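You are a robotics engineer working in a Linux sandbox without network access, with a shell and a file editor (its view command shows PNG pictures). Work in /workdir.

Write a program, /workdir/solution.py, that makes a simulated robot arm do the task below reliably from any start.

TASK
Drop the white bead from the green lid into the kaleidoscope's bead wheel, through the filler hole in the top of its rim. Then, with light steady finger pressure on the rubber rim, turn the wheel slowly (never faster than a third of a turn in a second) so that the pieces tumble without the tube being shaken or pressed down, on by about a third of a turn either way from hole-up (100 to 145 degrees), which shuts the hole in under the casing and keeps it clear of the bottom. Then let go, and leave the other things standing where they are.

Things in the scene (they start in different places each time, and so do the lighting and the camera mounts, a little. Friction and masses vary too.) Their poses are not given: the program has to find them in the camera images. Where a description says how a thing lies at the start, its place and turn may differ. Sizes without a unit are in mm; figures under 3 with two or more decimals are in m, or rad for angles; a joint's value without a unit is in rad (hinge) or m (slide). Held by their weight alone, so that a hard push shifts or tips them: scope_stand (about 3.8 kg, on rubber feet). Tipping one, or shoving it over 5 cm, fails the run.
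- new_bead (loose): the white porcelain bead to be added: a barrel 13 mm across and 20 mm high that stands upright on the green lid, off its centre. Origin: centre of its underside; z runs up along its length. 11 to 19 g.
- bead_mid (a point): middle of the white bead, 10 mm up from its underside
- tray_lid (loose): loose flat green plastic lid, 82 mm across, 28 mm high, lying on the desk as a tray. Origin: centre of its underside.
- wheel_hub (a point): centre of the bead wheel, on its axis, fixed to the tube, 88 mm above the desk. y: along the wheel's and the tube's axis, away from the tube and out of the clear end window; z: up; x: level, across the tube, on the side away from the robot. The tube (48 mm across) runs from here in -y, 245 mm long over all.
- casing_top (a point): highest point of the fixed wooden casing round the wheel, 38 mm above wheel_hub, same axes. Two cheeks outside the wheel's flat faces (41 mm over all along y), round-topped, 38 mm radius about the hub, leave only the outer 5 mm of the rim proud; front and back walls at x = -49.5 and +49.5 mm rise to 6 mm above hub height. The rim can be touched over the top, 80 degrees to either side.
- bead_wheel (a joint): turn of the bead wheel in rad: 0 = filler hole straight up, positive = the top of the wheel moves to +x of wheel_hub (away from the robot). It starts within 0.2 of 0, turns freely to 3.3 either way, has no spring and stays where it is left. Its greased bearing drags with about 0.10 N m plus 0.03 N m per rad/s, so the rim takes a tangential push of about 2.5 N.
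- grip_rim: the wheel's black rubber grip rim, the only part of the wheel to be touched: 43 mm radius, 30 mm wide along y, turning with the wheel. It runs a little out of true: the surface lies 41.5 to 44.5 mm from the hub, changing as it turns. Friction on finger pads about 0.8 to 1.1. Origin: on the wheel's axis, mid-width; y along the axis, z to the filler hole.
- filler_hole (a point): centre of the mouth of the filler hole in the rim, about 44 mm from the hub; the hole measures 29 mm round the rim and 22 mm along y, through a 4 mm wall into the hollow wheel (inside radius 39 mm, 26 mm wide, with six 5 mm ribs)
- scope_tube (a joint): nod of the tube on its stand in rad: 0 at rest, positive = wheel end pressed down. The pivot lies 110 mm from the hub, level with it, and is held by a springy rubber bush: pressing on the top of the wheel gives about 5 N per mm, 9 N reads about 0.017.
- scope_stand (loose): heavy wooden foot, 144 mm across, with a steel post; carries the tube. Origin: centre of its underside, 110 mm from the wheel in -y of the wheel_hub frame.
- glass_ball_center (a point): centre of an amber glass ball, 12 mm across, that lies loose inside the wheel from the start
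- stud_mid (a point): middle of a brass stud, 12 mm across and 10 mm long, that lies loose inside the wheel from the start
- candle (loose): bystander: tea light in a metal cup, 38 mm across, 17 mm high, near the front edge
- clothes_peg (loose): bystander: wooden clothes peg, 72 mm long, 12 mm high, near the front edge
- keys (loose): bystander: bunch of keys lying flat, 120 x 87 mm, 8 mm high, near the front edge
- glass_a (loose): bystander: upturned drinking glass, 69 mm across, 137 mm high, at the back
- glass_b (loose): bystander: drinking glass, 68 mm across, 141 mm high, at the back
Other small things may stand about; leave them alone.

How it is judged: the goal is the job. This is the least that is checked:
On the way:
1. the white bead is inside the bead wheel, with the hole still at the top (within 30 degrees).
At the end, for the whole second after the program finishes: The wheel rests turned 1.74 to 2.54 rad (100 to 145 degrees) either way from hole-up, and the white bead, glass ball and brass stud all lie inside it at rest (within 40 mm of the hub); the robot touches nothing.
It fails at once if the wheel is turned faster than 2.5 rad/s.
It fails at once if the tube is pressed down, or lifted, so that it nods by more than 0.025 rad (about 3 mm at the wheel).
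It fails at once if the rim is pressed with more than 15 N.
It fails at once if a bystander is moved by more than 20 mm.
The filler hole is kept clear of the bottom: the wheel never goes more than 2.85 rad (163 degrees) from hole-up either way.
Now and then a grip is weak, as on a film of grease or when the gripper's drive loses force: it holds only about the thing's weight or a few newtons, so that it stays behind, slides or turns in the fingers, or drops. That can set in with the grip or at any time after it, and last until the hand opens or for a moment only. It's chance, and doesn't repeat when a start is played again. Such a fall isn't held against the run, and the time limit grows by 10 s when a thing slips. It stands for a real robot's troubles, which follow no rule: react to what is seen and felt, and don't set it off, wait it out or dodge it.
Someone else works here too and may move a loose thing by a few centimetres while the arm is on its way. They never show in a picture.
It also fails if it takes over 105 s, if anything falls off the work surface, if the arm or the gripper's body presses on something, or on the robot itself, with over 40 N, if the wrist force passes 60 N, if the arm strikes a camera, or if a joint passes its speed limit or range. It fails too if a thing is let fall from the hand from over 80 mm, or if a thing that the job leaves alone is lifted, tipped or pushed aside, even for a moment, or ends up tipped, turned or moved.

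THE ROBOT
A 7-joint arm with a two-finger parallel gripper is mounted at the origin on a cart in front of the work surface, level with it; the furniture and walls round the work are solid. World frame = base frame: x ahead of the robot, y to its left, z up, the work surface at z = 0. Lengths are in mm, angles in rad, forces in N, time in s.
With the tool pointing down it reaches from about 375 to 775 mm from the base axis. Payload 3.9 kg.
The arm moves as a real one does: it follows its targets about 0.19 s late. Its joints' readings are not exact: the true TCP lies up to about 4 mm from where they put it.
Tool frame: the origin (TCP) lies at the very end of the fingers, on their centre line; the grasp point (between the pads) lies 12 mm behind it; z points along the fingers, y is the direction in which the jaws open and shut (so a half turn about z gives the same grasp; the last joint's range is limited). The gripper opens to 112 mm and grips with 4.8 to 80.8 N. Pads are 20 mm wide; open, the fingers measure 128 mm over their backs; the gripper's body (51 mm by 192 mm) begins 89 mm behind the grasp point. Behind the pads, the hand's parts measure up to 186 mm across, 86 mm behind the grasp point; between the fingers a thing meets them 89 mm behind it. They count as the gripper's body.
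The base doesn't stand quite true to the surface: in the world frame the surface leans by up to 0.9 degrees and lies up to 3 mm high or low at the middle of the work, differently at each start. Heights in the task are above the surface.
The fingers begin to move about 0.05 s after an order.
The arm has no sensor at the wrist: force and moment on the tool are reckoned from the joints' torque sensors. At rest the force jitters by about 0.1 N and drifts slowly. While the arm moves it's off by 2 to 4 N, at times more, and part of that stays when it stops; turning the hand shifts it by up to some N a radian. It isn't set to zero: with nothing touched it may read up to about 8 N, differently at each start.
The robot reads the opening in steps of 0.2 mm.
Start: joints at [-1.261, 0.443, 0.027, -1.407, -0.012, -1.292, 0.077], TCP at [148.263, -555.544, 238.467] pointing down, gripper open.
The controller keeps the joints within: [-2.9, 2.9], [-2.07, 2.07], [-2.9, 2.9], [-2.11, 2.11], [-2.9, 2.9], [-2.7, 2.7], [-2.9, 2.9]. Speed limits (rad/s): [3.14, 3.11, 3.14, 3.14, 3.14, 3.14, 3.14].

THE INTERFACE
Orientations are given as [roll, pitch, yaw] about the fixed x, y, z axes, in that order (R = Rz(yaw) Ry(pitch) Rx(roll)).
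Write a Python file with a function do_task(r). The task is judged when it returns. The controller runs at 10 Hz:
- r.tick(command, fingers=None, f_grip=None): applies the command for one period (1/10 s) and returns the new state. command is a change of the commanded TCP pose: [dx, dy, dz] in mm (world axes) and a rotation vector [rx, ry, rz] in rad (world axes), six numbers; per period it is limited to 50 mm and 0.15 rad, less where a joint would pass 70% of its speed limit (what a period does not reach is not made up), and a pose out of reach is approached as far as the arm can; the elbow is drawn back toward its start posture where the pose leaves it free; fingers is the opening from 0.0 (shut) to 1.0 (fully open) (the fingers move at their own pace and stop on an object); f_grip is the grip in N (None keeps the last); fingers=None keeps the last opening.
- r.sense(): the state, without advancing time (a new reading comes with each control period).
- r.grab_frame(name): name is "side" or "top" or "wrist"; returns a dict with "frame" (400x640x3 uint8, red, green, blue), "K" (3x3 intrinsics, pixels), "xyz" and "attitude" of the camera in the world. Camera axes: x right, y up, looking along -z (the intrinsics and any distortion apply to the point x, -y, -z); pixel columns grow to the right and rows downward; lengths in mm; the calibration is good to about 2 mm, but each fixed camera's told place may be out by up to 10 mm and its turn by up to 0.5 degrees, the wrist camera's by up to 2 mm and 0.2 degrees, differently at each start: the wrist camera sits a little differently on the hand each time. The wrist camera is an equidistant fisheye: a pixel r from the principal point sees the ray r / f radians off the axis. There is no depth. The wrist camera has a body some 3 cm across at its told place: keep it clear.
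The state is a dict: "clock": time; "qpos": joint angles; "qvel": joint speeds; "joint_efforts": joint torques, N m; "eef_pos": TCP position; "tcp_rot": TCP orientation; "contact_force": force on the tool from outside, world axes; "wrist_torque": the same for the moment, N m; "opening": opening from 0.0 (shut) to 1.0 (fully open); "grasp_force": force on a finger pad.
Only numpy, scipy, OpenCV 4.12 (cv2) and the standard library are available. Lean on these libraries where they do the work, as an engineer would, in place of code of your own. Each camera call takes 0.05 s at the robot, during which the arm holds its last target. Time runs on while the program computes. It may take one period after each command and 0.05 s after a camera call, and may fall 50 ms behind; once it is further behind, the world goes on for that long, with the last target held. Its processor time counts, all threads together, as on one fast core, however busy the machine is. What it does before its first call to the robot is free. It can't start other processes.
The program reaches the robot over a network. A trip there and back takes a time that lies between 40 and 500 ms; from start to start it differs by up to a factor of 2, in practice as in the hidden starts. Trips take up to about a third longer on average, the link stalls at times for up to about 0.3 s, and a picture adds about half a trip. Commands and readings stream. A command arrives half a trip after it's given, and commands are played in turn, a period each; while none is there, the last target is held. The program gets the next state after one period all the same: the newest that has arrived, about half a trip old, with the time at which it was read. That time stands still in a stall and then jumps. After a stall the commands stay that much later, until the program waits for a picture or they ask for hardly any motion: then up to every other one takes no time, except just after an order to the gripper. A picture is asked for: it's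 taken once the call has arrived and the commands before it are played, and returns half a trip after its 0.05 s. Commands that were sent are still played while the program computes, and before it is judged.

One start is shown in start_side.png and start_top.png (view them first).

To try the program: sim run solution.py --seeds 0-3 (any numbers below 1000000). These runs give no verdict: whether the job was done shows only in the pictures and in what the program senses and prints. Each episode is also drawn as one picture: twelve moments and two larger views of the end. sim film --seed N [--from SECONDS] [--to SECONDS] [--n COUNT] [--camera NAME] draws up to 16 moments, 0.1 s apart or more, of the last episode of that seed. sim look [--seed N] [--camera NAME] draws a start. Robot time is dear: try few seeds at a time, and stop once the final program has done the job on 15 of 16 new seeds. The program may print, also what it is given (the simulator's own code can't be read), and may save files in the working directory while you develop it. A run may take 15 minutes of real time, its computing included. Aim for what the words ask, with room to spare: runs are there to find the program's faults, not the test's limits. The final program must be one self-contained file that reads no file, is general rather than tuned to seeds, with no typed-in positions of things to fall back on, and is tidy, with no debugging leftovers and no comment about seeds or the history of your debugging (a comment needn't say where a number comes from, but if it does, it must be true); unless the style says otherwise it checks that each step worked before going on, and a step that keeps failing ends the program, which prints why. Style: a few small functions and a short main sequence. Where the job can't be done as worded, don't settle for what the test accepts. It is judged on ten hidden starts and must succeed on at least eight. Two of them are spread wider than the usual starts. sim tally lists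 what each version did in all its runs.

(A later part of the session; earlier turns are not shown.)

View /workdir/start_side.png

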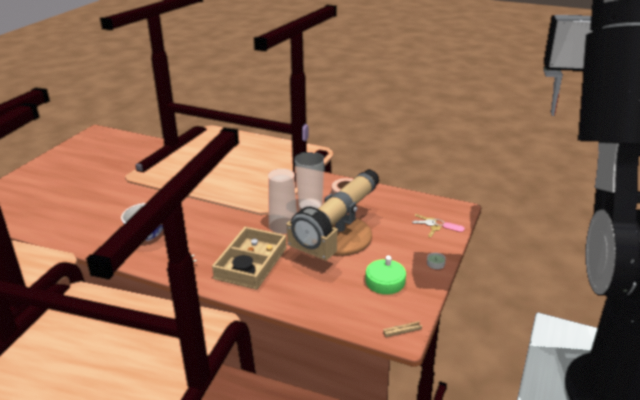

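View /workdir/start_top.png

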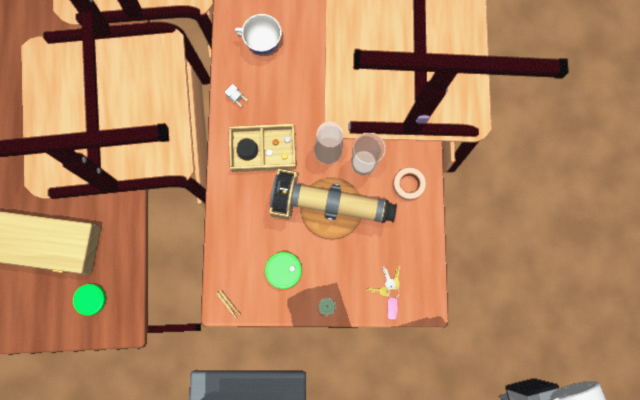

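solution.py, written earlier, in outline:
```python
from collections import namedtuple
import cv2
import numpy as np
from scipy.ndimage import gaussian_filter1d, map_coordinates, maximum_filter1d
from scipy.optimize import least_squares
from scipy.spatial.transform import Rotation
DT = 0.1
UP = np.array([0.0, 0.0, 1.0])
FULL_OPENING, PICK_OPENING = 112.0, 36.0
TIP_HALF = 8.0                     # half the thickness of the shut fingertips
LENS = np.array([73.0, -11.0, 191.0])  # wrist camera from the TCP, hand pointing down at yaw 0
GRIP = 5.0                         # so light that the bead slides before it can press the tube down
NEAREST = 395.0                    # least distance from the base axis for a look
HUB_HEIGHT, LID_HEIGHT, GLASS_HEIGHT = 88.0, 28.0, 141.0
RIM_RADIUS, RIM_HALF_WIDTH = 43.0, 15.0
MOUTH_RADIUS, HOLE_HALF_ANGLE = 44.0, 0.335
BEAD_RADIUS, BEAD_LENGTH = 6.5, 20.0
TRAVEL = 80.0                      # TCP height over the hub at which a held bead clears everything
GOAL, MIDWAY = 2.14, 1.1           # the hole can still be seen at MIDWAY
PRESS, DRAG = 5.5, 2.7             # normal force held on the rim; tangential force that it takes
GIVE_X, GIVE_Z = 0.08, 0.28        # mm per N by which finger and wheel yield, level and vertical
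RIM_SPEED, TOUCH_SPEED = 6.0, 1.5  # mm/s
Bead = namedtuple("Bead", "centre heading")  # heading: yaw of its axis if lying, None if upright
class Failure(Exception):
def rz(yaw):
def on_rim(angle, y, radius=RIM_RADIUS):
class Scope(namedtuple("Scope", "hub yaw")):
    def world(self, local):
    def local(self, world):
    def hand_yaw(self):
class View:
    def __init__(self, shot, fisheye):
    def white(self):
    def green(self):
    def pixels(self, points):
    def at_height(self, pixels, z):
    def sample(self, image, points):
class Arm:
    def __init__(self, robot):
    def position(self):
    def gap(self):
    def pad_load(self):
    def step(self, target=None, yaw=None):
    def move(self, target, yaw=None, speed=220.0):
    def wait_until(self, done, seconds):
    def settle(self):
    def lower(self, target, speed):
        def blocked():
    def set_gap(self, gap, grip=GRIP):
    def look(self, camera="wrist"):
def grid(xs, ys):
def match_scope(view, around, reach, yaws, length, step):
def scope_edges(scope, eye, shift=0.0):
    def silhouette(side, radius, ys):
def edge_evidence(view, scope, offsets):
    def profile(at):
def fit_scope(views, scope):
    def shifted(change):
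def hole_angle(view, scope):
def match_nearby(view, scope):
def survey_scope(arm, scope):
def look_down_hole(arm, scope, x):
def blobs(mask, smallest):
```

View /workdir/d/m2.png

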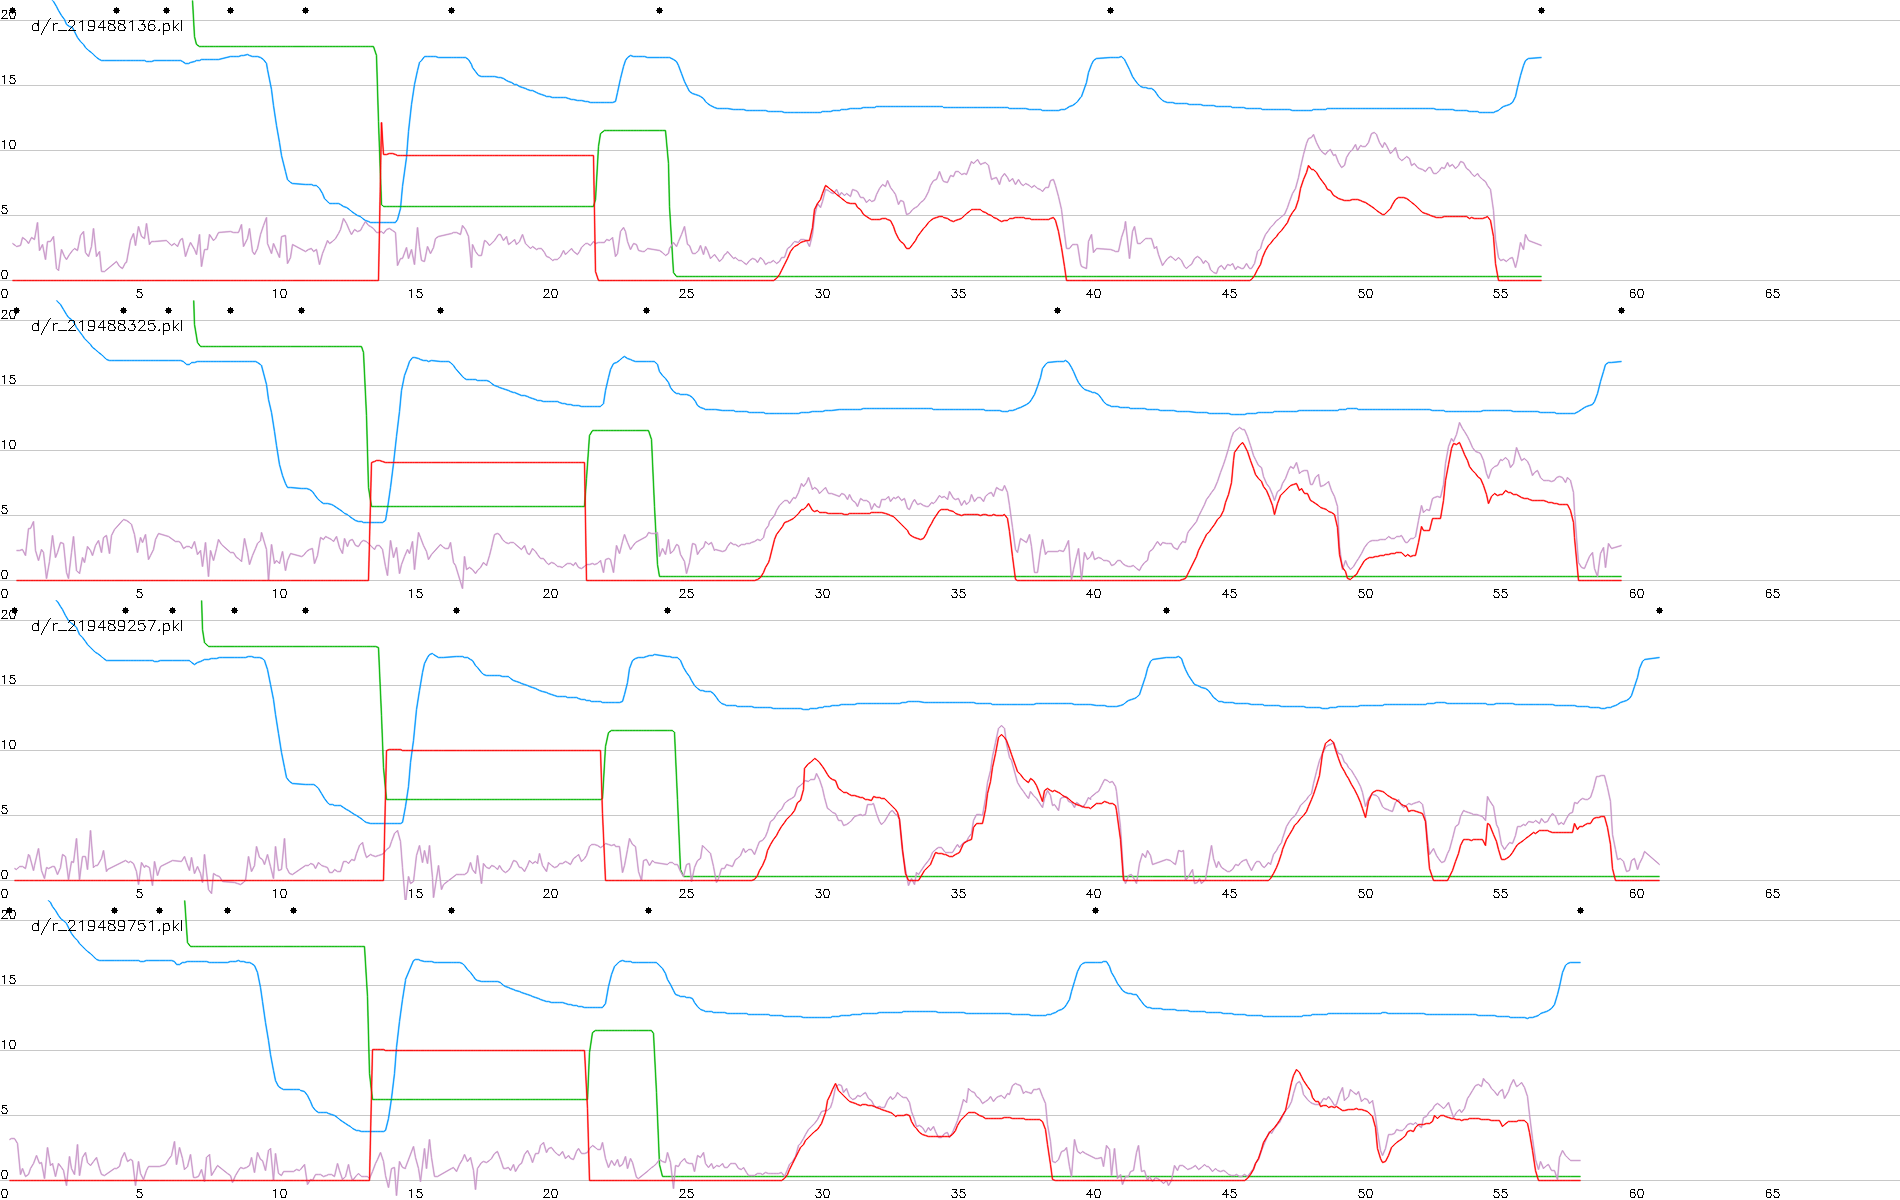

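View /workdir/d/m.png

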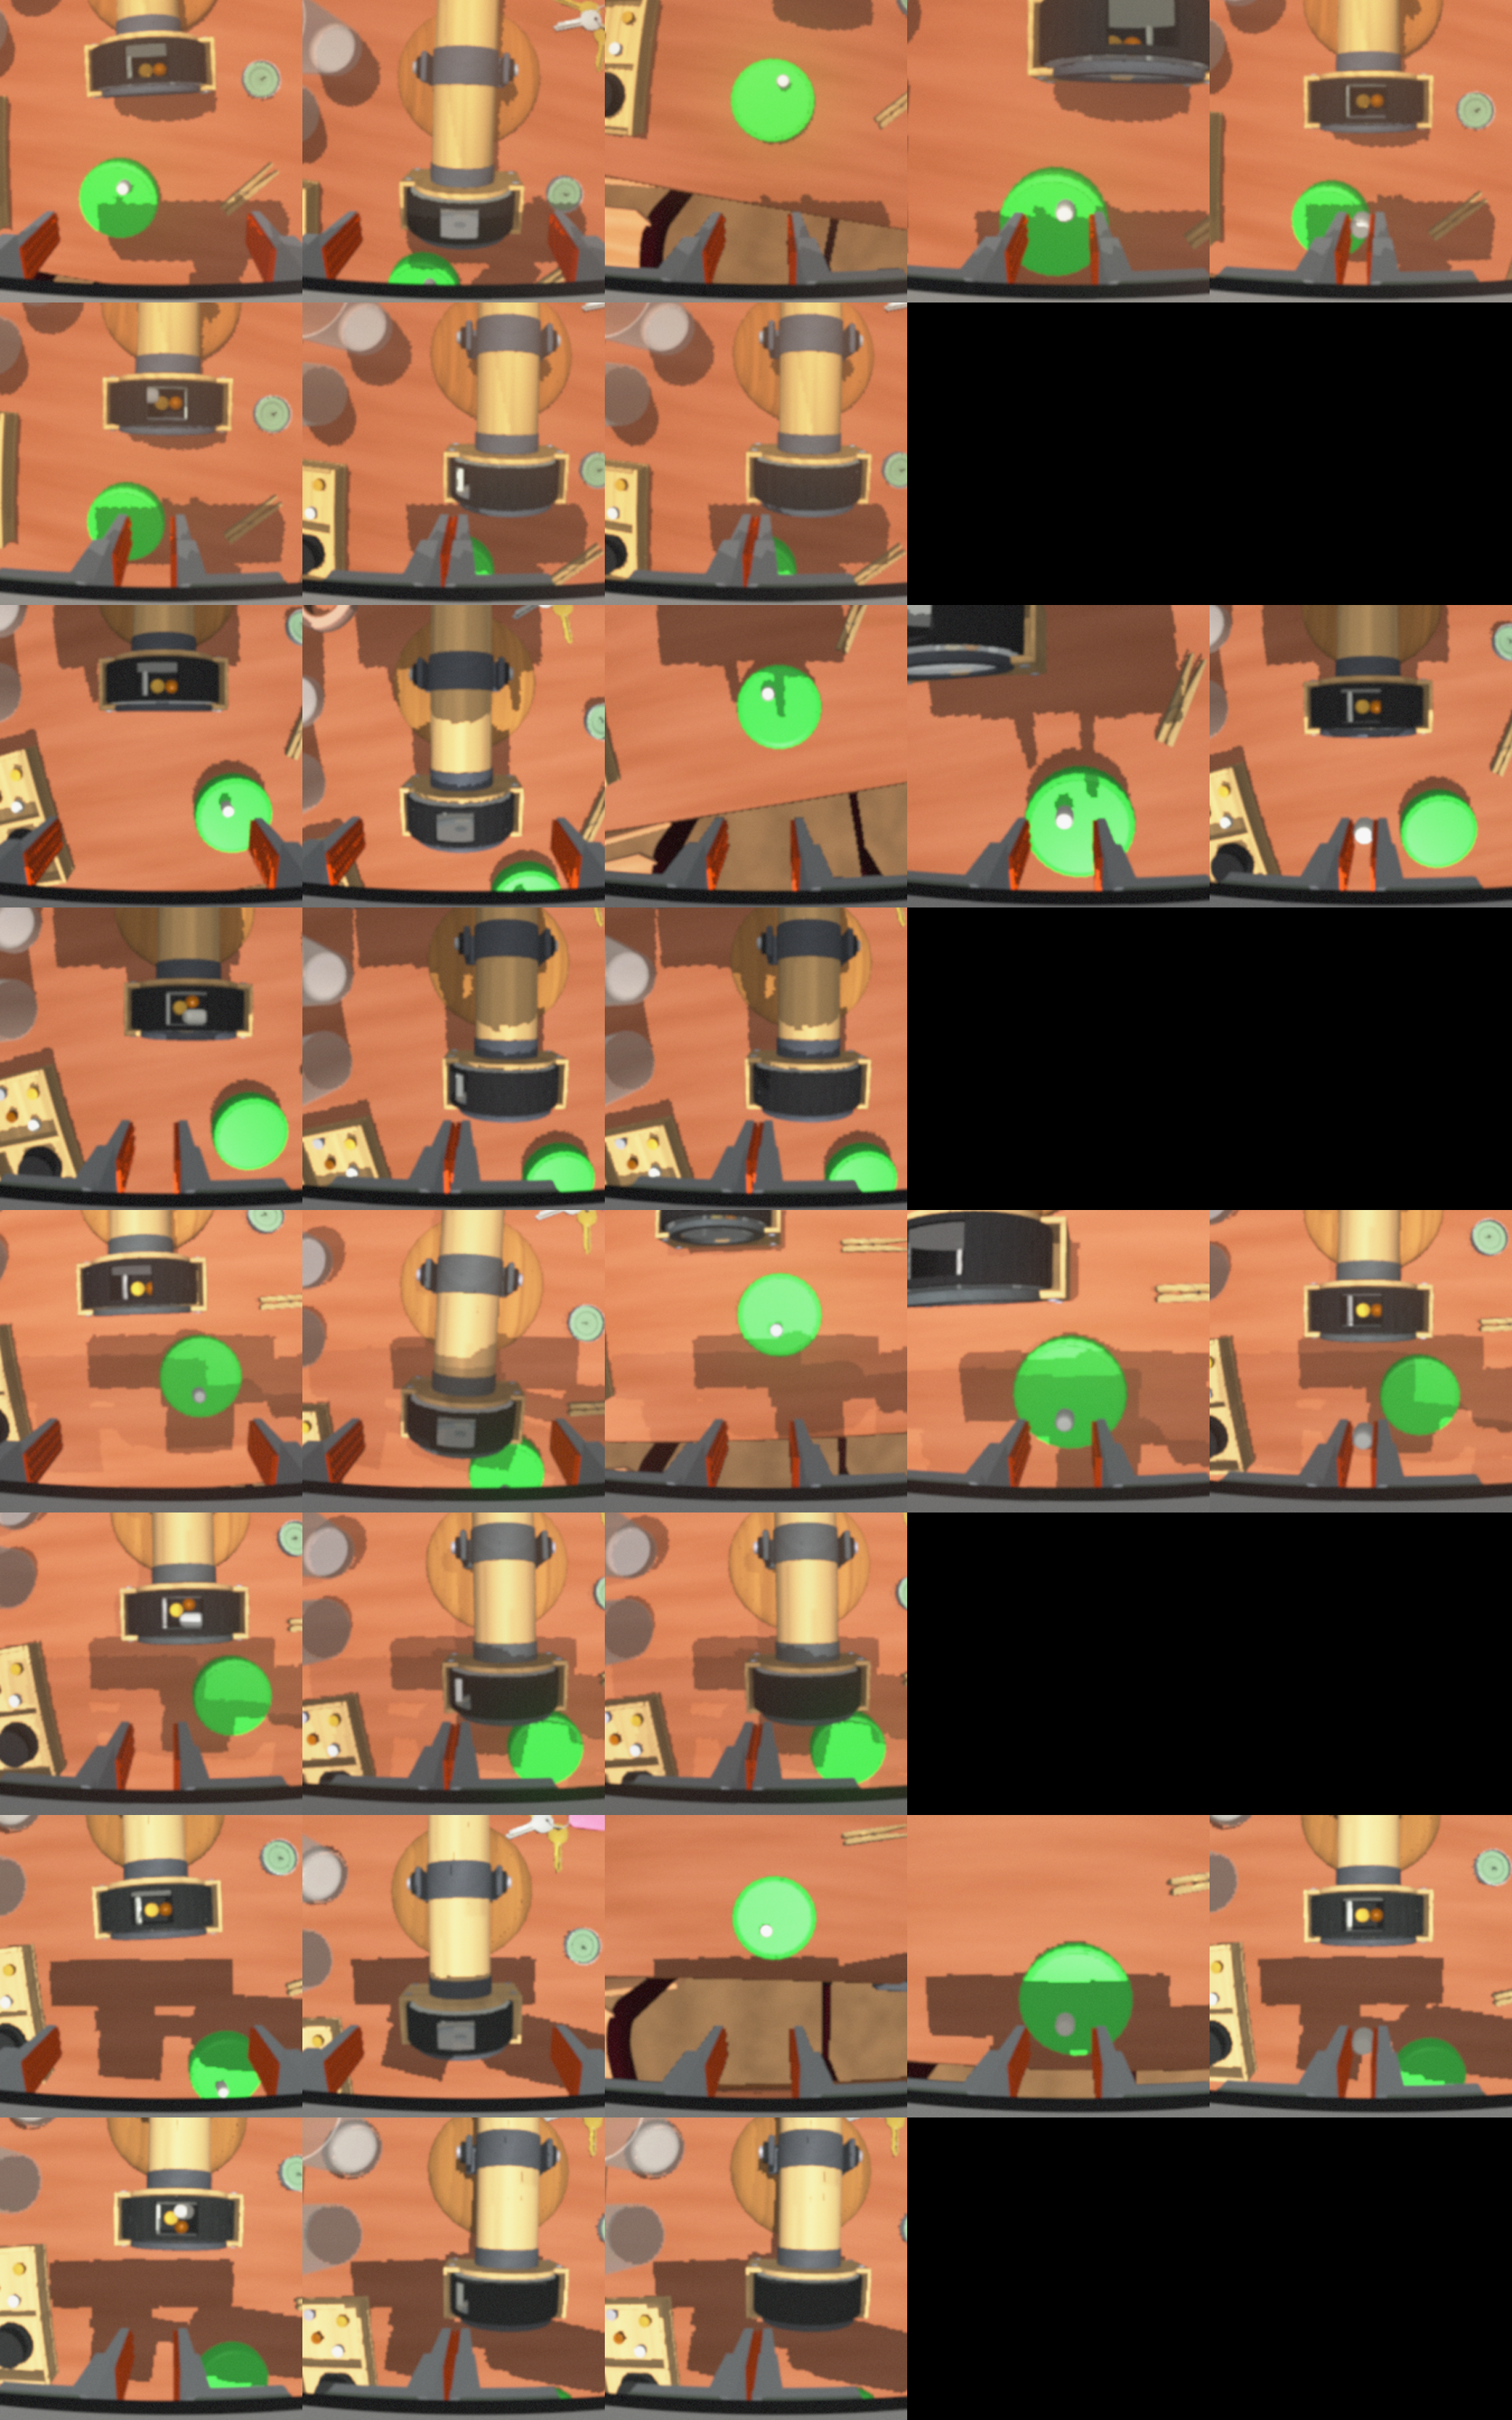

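```bash
cd /workdir; cat > t9.py <<'E'
from solution import *
import pickle,sys
np.set_printoptions(precision=2,suppress=True,linewidth=220,floatmode='fixed')
D={'219488136':([521.3,-185.2,90.5],.2),'219488325':([533.2,-181.7,87.5],-.154),'219489257':([526.1,-167.3,90.8],-.02),'219489751':([543.1,-179.5,86.8],.05)}
im=np.full((1200,1400,3),255,np.uint8)
for n,(k,(h,y)) in enumerate(D.items()):
  P,L=pickle.load(open('d/r_%s.pkl'%k,'rb'));sc=Scope(np.array(h),y)
  for g in range(41,48): cv2.line(im,(0,n*300+300-(g-41)*45),(1400,n*300+300-(g-41)*45),(220,220,220))
  for g in (-8,0,8): cv2.line(im,(700+g*20,0),(700+g*20,1200),(220,220,220))
  for i,(c,kk,s) in enumerate(L):
    if kk['f_grip']!=20: continue
    p=sc.local(s['eef_pos']);a,d=tip_contact(p);N=2*s['grasp_force']
    if N>.3: cv2.circle(im,(int(700+p[0]*20),int(n*300+300-(d+give(a,N,2.7)-41)*45)),2,(0,0,255) if i<P[-2]['i'] else (255,0,0),-1)
    if n==1 and 420<i<540 and i%2==0: print(i,sc.local(L[i-3][0]+L[0][2]['eef_pos']),p,round(N,1),(s['qpos']-L[420][2]['qpos'])[[0,1,2,3,5]]*1e3,(s['joint_efforts']-L[420][2]['joint_efforts'])[[1,3,5]],s['contact_force']@rz(y))
cv2.imwrite('d/m.png',im)
E
python3 t9.py
```

View /workdir/d/m.png

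```text
422 [-20.62  -0.26  40.30] [-20.88  -0.40  40.82] 4.3 [ 0.03  0.22 -0.03  0.01  0.08] [ 0.26  1.09 -0.03] [-1.25 -0.18  2.26]
424 [-20.29  -0.26  40.37] [-20.94  -0.42  40.63] 4.9 [ 0.15  0.60 -0.54  0.05  0.17] [ 1.12  3.78 -0.19] [-0.70  0.66  3.54]
426 [-19.77  -0.26  40.52] [-21.00  -0.35  40.37] 5.9 [ 0.26  1.08 -0.53  0.07  0.14] [ 1.62  6.63 -0.54] [-0.65  1.34  4.61]
428 [-19.06  -0.26  40.71] [-21.11  -0.31  40.01] 7.5 [ 0.29  1.74 -0.52  0.08  0.08] [ 2.37 10.21 -1.02] [-1.40  2.43  6.25]
430 [-18.15  -0.26  40.91] [-20.85  -0.31  39.88] 9.8 [ 0.32  2.50 -0.50  0.92 -0.22] [ 2.08 11.15 -1.44] [-5.12  3.43  6.68]
432 [-17.06  -0.26  41.22] [-20.59  -0.32  39.95] 10.5 [ 0.31  4.34 -0.50  4.21 -3.94] [ 1.64 11.87 -0.95] [-5.97  3.69  6.83]
434 [-16.18  -0.26  41.84] [-19.60  -0.42  40.43] 9.9 [ 0.34  5.39 -0.53  7.43 -5.81] [ 1.24 11.82 -1.04] [-5.98  4.34  6.32]
436 [-16.08  -0.26  42.34] [-19.08  -0.48  40.86] 8.5 [ 0.34  5.63 -0.54  9.16 -6.95] [ 0.16 11.80 -1.30] [-4.93  3.50  4.85]
438 [-16.15  -0.26  42.70] [-19.03  -0.51  41.00] 7.8 [ 0.29  5.65 -0.54  9.61 -7.52] [-1.44 11.84 -1.46] [-4.41  3.15  4.04]
440 [-16.03  -0.26  42.93] [-19.02  -0.49  41.13] 7.2 [ 0.32  5.67 -0.54 10.03 -8.16] [-1.86 12.05 -1.51] [-4.23  2.80  3.21]
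442 [-15.70  -0.26  43.06] [-18.74  -0.53  41.39] 6.4 [ 0.32  5.65 -0.54 10.81 -8.59] [-0.61 12.28 -1.56] [-4.40  2.74  2.36]
444 [-15.14  -0.26  43.15] [-18.13  -0.65  41.85] 5.1 [ 0.28  5.65 -0.58 12.22 -9.07] [ 2.22 12.25 -1.76] [-3.55  1.57  1.38]
446 [-14.39  -0.26  43.24] [-17.60  -0.62  41.76] 6.5 [  0.32   7.09  -0.49  14.35 -10.38] [-0.66 12.32 -1.63] [-4.31  2.73  2.19]
448 [-13.42  -0.26  43.31] [-16.79  -0.68  41.91] 6.9 [  0.34   8.34  -0.48  16.93 -11.65] [-0.05 11.96 -1.61] [-3.84  3.18  3.09]
450 [-12.27  -0.26  43.50] [-15.76  -0.73  42.15] 7.3 [  0.38   9.88  -0.45  20.24 -13.32] [ 0.21 11.81 -1.54] [-3.86  4.41  3.96]
452 [-11.06  -0.26  43.71] [-14.56  -0.82  42.43] 7.4 [  0.37  11.66  -0.39  24.07 -15.26] [ 0.41 11.82 -1.48] [-4.17  6.34  4.32]
454 [-9.85 -0.26 43.93] [-13.35  -0.94  42.66] 7.0 [  0.41  13.40  -0.40  27.70 -16.83] [-0.10 11.61 -1.73] [-3.01  6.39  3.59]
456 [-8.62 -0.26 44.12] [-12.07  -1.13  42.90] 6.7 [  0.35  15.35  -0.43  31.66 -18.57] [-0.18 11.50 -1.79] [-2.73  6.00  3.67]
458 [-7.41 -0.26 44.20] [-10.65  -0.92  42.99] 6.1 [  0.37  17.33   0.23  35.38 -19.89] [-0.70 11.47 -1.99] [-2.30  3.74  2.62]
460 [-6.21 -0.26 44.26] [-9.37 -0.87 43.07] 5.7 [  0.31  19.29   0.66  38.98 -21.26] [-0.44 11.00 -2.03] [-1.81  1.93  3.39]
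462 [-5.01 -0.26 44.21] [-8.13 -0.80 43.11] 5.5 [  0.27  21.15   1.09  42.29 -22.36] [-0.87 11.17 -2.16] [-1.77  1.43  2.55]
464 [-3.81 -0.26 44.16] [-6.77 -0.68 43.07] 5.3 [  0.26  23.32   1.58  45.91 -23.49] [-0.76 11.11 -2.17] [-2.22  0.98  2.82]
466 [-2.61 -0.26 44.12] [-5.51 -0.61 43.03] 5.0 [  0.26  25.49   1.99  49.51 -24.80] [-1.39 11.42 -2.28] [-2.21 -0.14  1.68]
468 [-1.41 -0.26 44.06] [-3.15 -0.07 43.57] 1.9 [  0.22  27.78   5.60  55.16 -27.50] [-3.21 12.24 -2.70] [-2.13 -1.71 -2.15]
470 [-0.21 -0.26 43.96] [-0.62  0.81 44.02] 0.6 [ -1.97  30.06  10.53  61.08 -30.19] [-3.97 11.83 -3.02] [-0.17 -1.39 -3.25]
472 [ 0.79 -0.26 43.70] [ 0.60 -0.33 44.16] 0.1 [ -4.50  32.09  12.12  65.02 -31.99] [-4.54 11.83 -3.16] [-0.15 -0.72 -3.95]
474 [ 0.99 -0.26 43.50] [ 0.92 -0.55 44.10] 0.4 [ -5.31  32.96  12.86  66.41 -32.99] [-4.28 11.81 -3.01] [-0.37 -0.25 -3.33]
476 [ 0.99 -0.26 43.08] [ 0.93 -0.49 43.91] 1.1 [ -5.43  33.30  13.19  66.45 -32.99] [-3.83 11.45 -2.64] [-0.60  0.05 -2.69]
478 [ 0.99 -0.26 42.97] [ 0.89 -0.47 43.78] 1.7 [ -5.50  33.52  13.38  66.42 -33.02] [-3.51 10.70 -2.22] [-0.66  0.58 -1.91]
480 [ 0.99 -0.26 43.03] [ 0.93 -0.50 43.79] 1.8 [ -5.61  33.53  13.53  66.47 -33.04] [-3.47 10.21 -1.91] [-0.71  0.82 -1.73]
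482 [ 0.99 -0.26 43.02] [ 0.92 -0.50 43.78] 1.8 [ -5.70  33.52  13.65  66.45 -33.06] [-3.53  9.69 -1.60] [-0.81  0.91 -1.72]
484 [ 0.99 -0.26 42.99] [ 0.93 -0.52 43.76] 1.9 [ -5.81  33.55  13.76  66.46 -33.05] [-3.43  9.08 -1.27] [-0.92  1.14 -1.63]
486 [ 0.99 -0.26 42.94] [ 0.94 -0.54 43.78] 2.0 [ -5.89  33.52  13.88  66.45 -33.05] [-3.22  8.36 -0.88] [-1.03  1.46 -1.44]
488 [ 0.99 -0.26 42.88] [ 0.94 -0.52 43.77] 2.1 [ -5.95  33.51  14.00  66.45 -33.08] [-2.88  7.40 -0.38] [-1.15  1.65 -1.52]
490 [ 0.99 -0.26 42.82] [ 0.96 -0.52 43.76] 2.1 [ -6.01  33.53  14.08  66.45 -33.05] [-2.48  6.39  0.10] [-1.04  1.74 -1.41]
492 [ 0.99 -0.26 42.76] [ 1.24 -0.64 43.75] 1.8 [ -6.20  33.54  14.14  66.42 -32.17] [-1.99  5.54  0.18] [-2.02  0.55 -1.84]
494 [ 0.99 -0.26 42.70] [ 1.41 -0.75 43.76] 1.8 [ -6.37  33.52  14.16  66.42 -31.64] [-1.23  4.29  0.23] [-2.11  0.65 -1.58]
496 [ 0.99 -0.26 42.59] [ 1.56 -0.92 43.79] 1.9 [ -6.35  33.52  14.13  66.45 -31.24] [-0.17  2.69  0.18] [-1.66  1.51 -1.41]
498 [ 0.99 -0.26 42.49] [ 1.50 -0.84 43.35] 4.1 [ -6.35  34.29  14.27  66.48 -31.22] [-2.43  0.99  0.34] [-1.00  2.31  0.97]
500 [ 0.99 -0.26 42.42] [ 1.54 -0.76 43.27] 3.8 [ -6.40  34.40  14.48  66.44 -31.06] [-2.75 -0.78  0.39] [-2.03  0.97  0.70]
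502 [ 1.14 -0.26 42.47] [ 1.52 -0.73 43.13] 4.7 [ -6.37  34.38  14.49  65.99 -30.44] [-2.77 -0.49  0.19] [-1.44  1.10  1.52]
504 [ 1.49 -0.26 42.41] [ 1.55 -0.70 43.15] 4.7 [ -6.32  34.35  14.51  66.01 -30.41] [-0.60  0.77 -0.10] [-1.84  1.01  1.71]
506 [ 2.04 -0.26 42.40] [ 1.52 -0.48 42.70] 6.1 [ -6.37  35.11  14.98  66.02 -30.39] [-1.45  4.33 -0.63] [-1.51 -0.31  2.59]
508 [ 2.79 -0.26 42.42] [ 1.48 -0.30 42.13] 8.9 [ -6.39  36.12  15.53  66.06 -30.38] [ 0.62  7.98 -1.01] [-1.22  0.77  5.54]
510 [ 3.74 -0.26 42.41] [ 1.83 -0.17 41.77] 10.5 [ -6.36  37.28  16.00  66.96 -30.52] [ 0.61 10.20 -1.59] [-3.13  0.94  5.92]
512 [ 4.89 -0.26 42.61] [ 3.35 -0.25 41.80] 10.6 [ -6.97  38.95  16.86  70.04 -30.53] [ 0.96 10.15 -2.13] [-3.78  2.26  7.35]
514 [ 5.49 -0.26 42.99] [ 4.10 -0.32 42.00] 9.6 [ -7.41  40.07  17.35  72.62 -32.05] [ 0.29 10.05 -2.09] [-3.19  1.83  6.68]
516 [ 5.49 -0.26 43.33] [ 4.27 -0.36 42.16] 8.8 [ -7.65  40.33  17.53  73.58 -32.96] [-0.16 10.33 -2.11] [-3.38  0.98  5.98]
518 [ 5.49 -0.26 43.59] [ 4.27 -0.36 42.29] 8.2 [ -7.77  40.30  17.64  73.96 -33.59] [-1.15 10.44 -2.15] [-3.06  0.74  5.15]
520 [ 5.64 -0.26 43.74] [ 4.27 -0.45 42.42] 7.8 [ -7.89  40.29  17.80  74.30 -34.14] [-1.03 10.55 -2.17] [-2.95  1.10  5.01]
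522 [ 5.99 -0.26 43.86] [ 4.41 -0.51 42.64] 6.5 [ -7.90  40.33  18.00  75.00 -34.89] [ 0.57 11.26 -2.08] [-3.67  0.22  3.47]
524 [ 6.54 -0.26 43.89] [ 4.76 -0.48 42.64] 6.5 [ -7.91  40.99  18.27  76.16 -35.55] [-1.15 11.25 -2.10] [-3.63 -0.32  3.76]
526 [ 7.29 -0.26 43.87] [ 5.53 -0.43 42.57] 6.5 [ -7.94  42.36  18.55  78.32 -36.27] [-0.64 11.12 -2.06] [-3.93 -1.22  4.08]
528 [ 8.25 -0.26 43.82] [ 6.52 -0.48 42.57] 6.6 [ -7.99  43.86  19.18  80.88 -37.06] [-0.60 11.12 -2.10] [-3.75 -0.03  4.43]
530 [ 9.42 -0.26 43.76] [ 7.57 -0.52 42.52] 6.7 [ -8.82  45.70  20.13  84.05 -38.40] [-0.63 10.95 -2.14] [-3.44 -0.20  4.43]
532 [10.64 -0.26 43.70] [ 8.81 -0.52 42.47] 6.6 [ -9.21  47.80  20.76  87.61 -39.71] [-0.83 10.82 -2.17] [-3.15 -0.41  4.25]
534 [11.86 -0.26 43.63] [ 9.43 -0.52 42.43] 6.5 [ -9.28  48.90  21.30  89.37 -40.44] [-0.39 10.38 -2.16] [-2.50 -0.18  5.43]
536 [13.07 -0.26 43.49] [11.19 -0.56 42.26] 6.3 [ -9.77  52.08  22.42  94.44 -42.30] [-0.97 10.75 -2.17] [-3.20 -0.16  4.56]
538 [14.28 -0.26 43.31] [12.49 -0.57 42.13] 6.2 [-10.05  54.29  23.21  97.90 -43.31] [-1.11 10.71 -2.24] [-2.71 -0.18  4.10]
```

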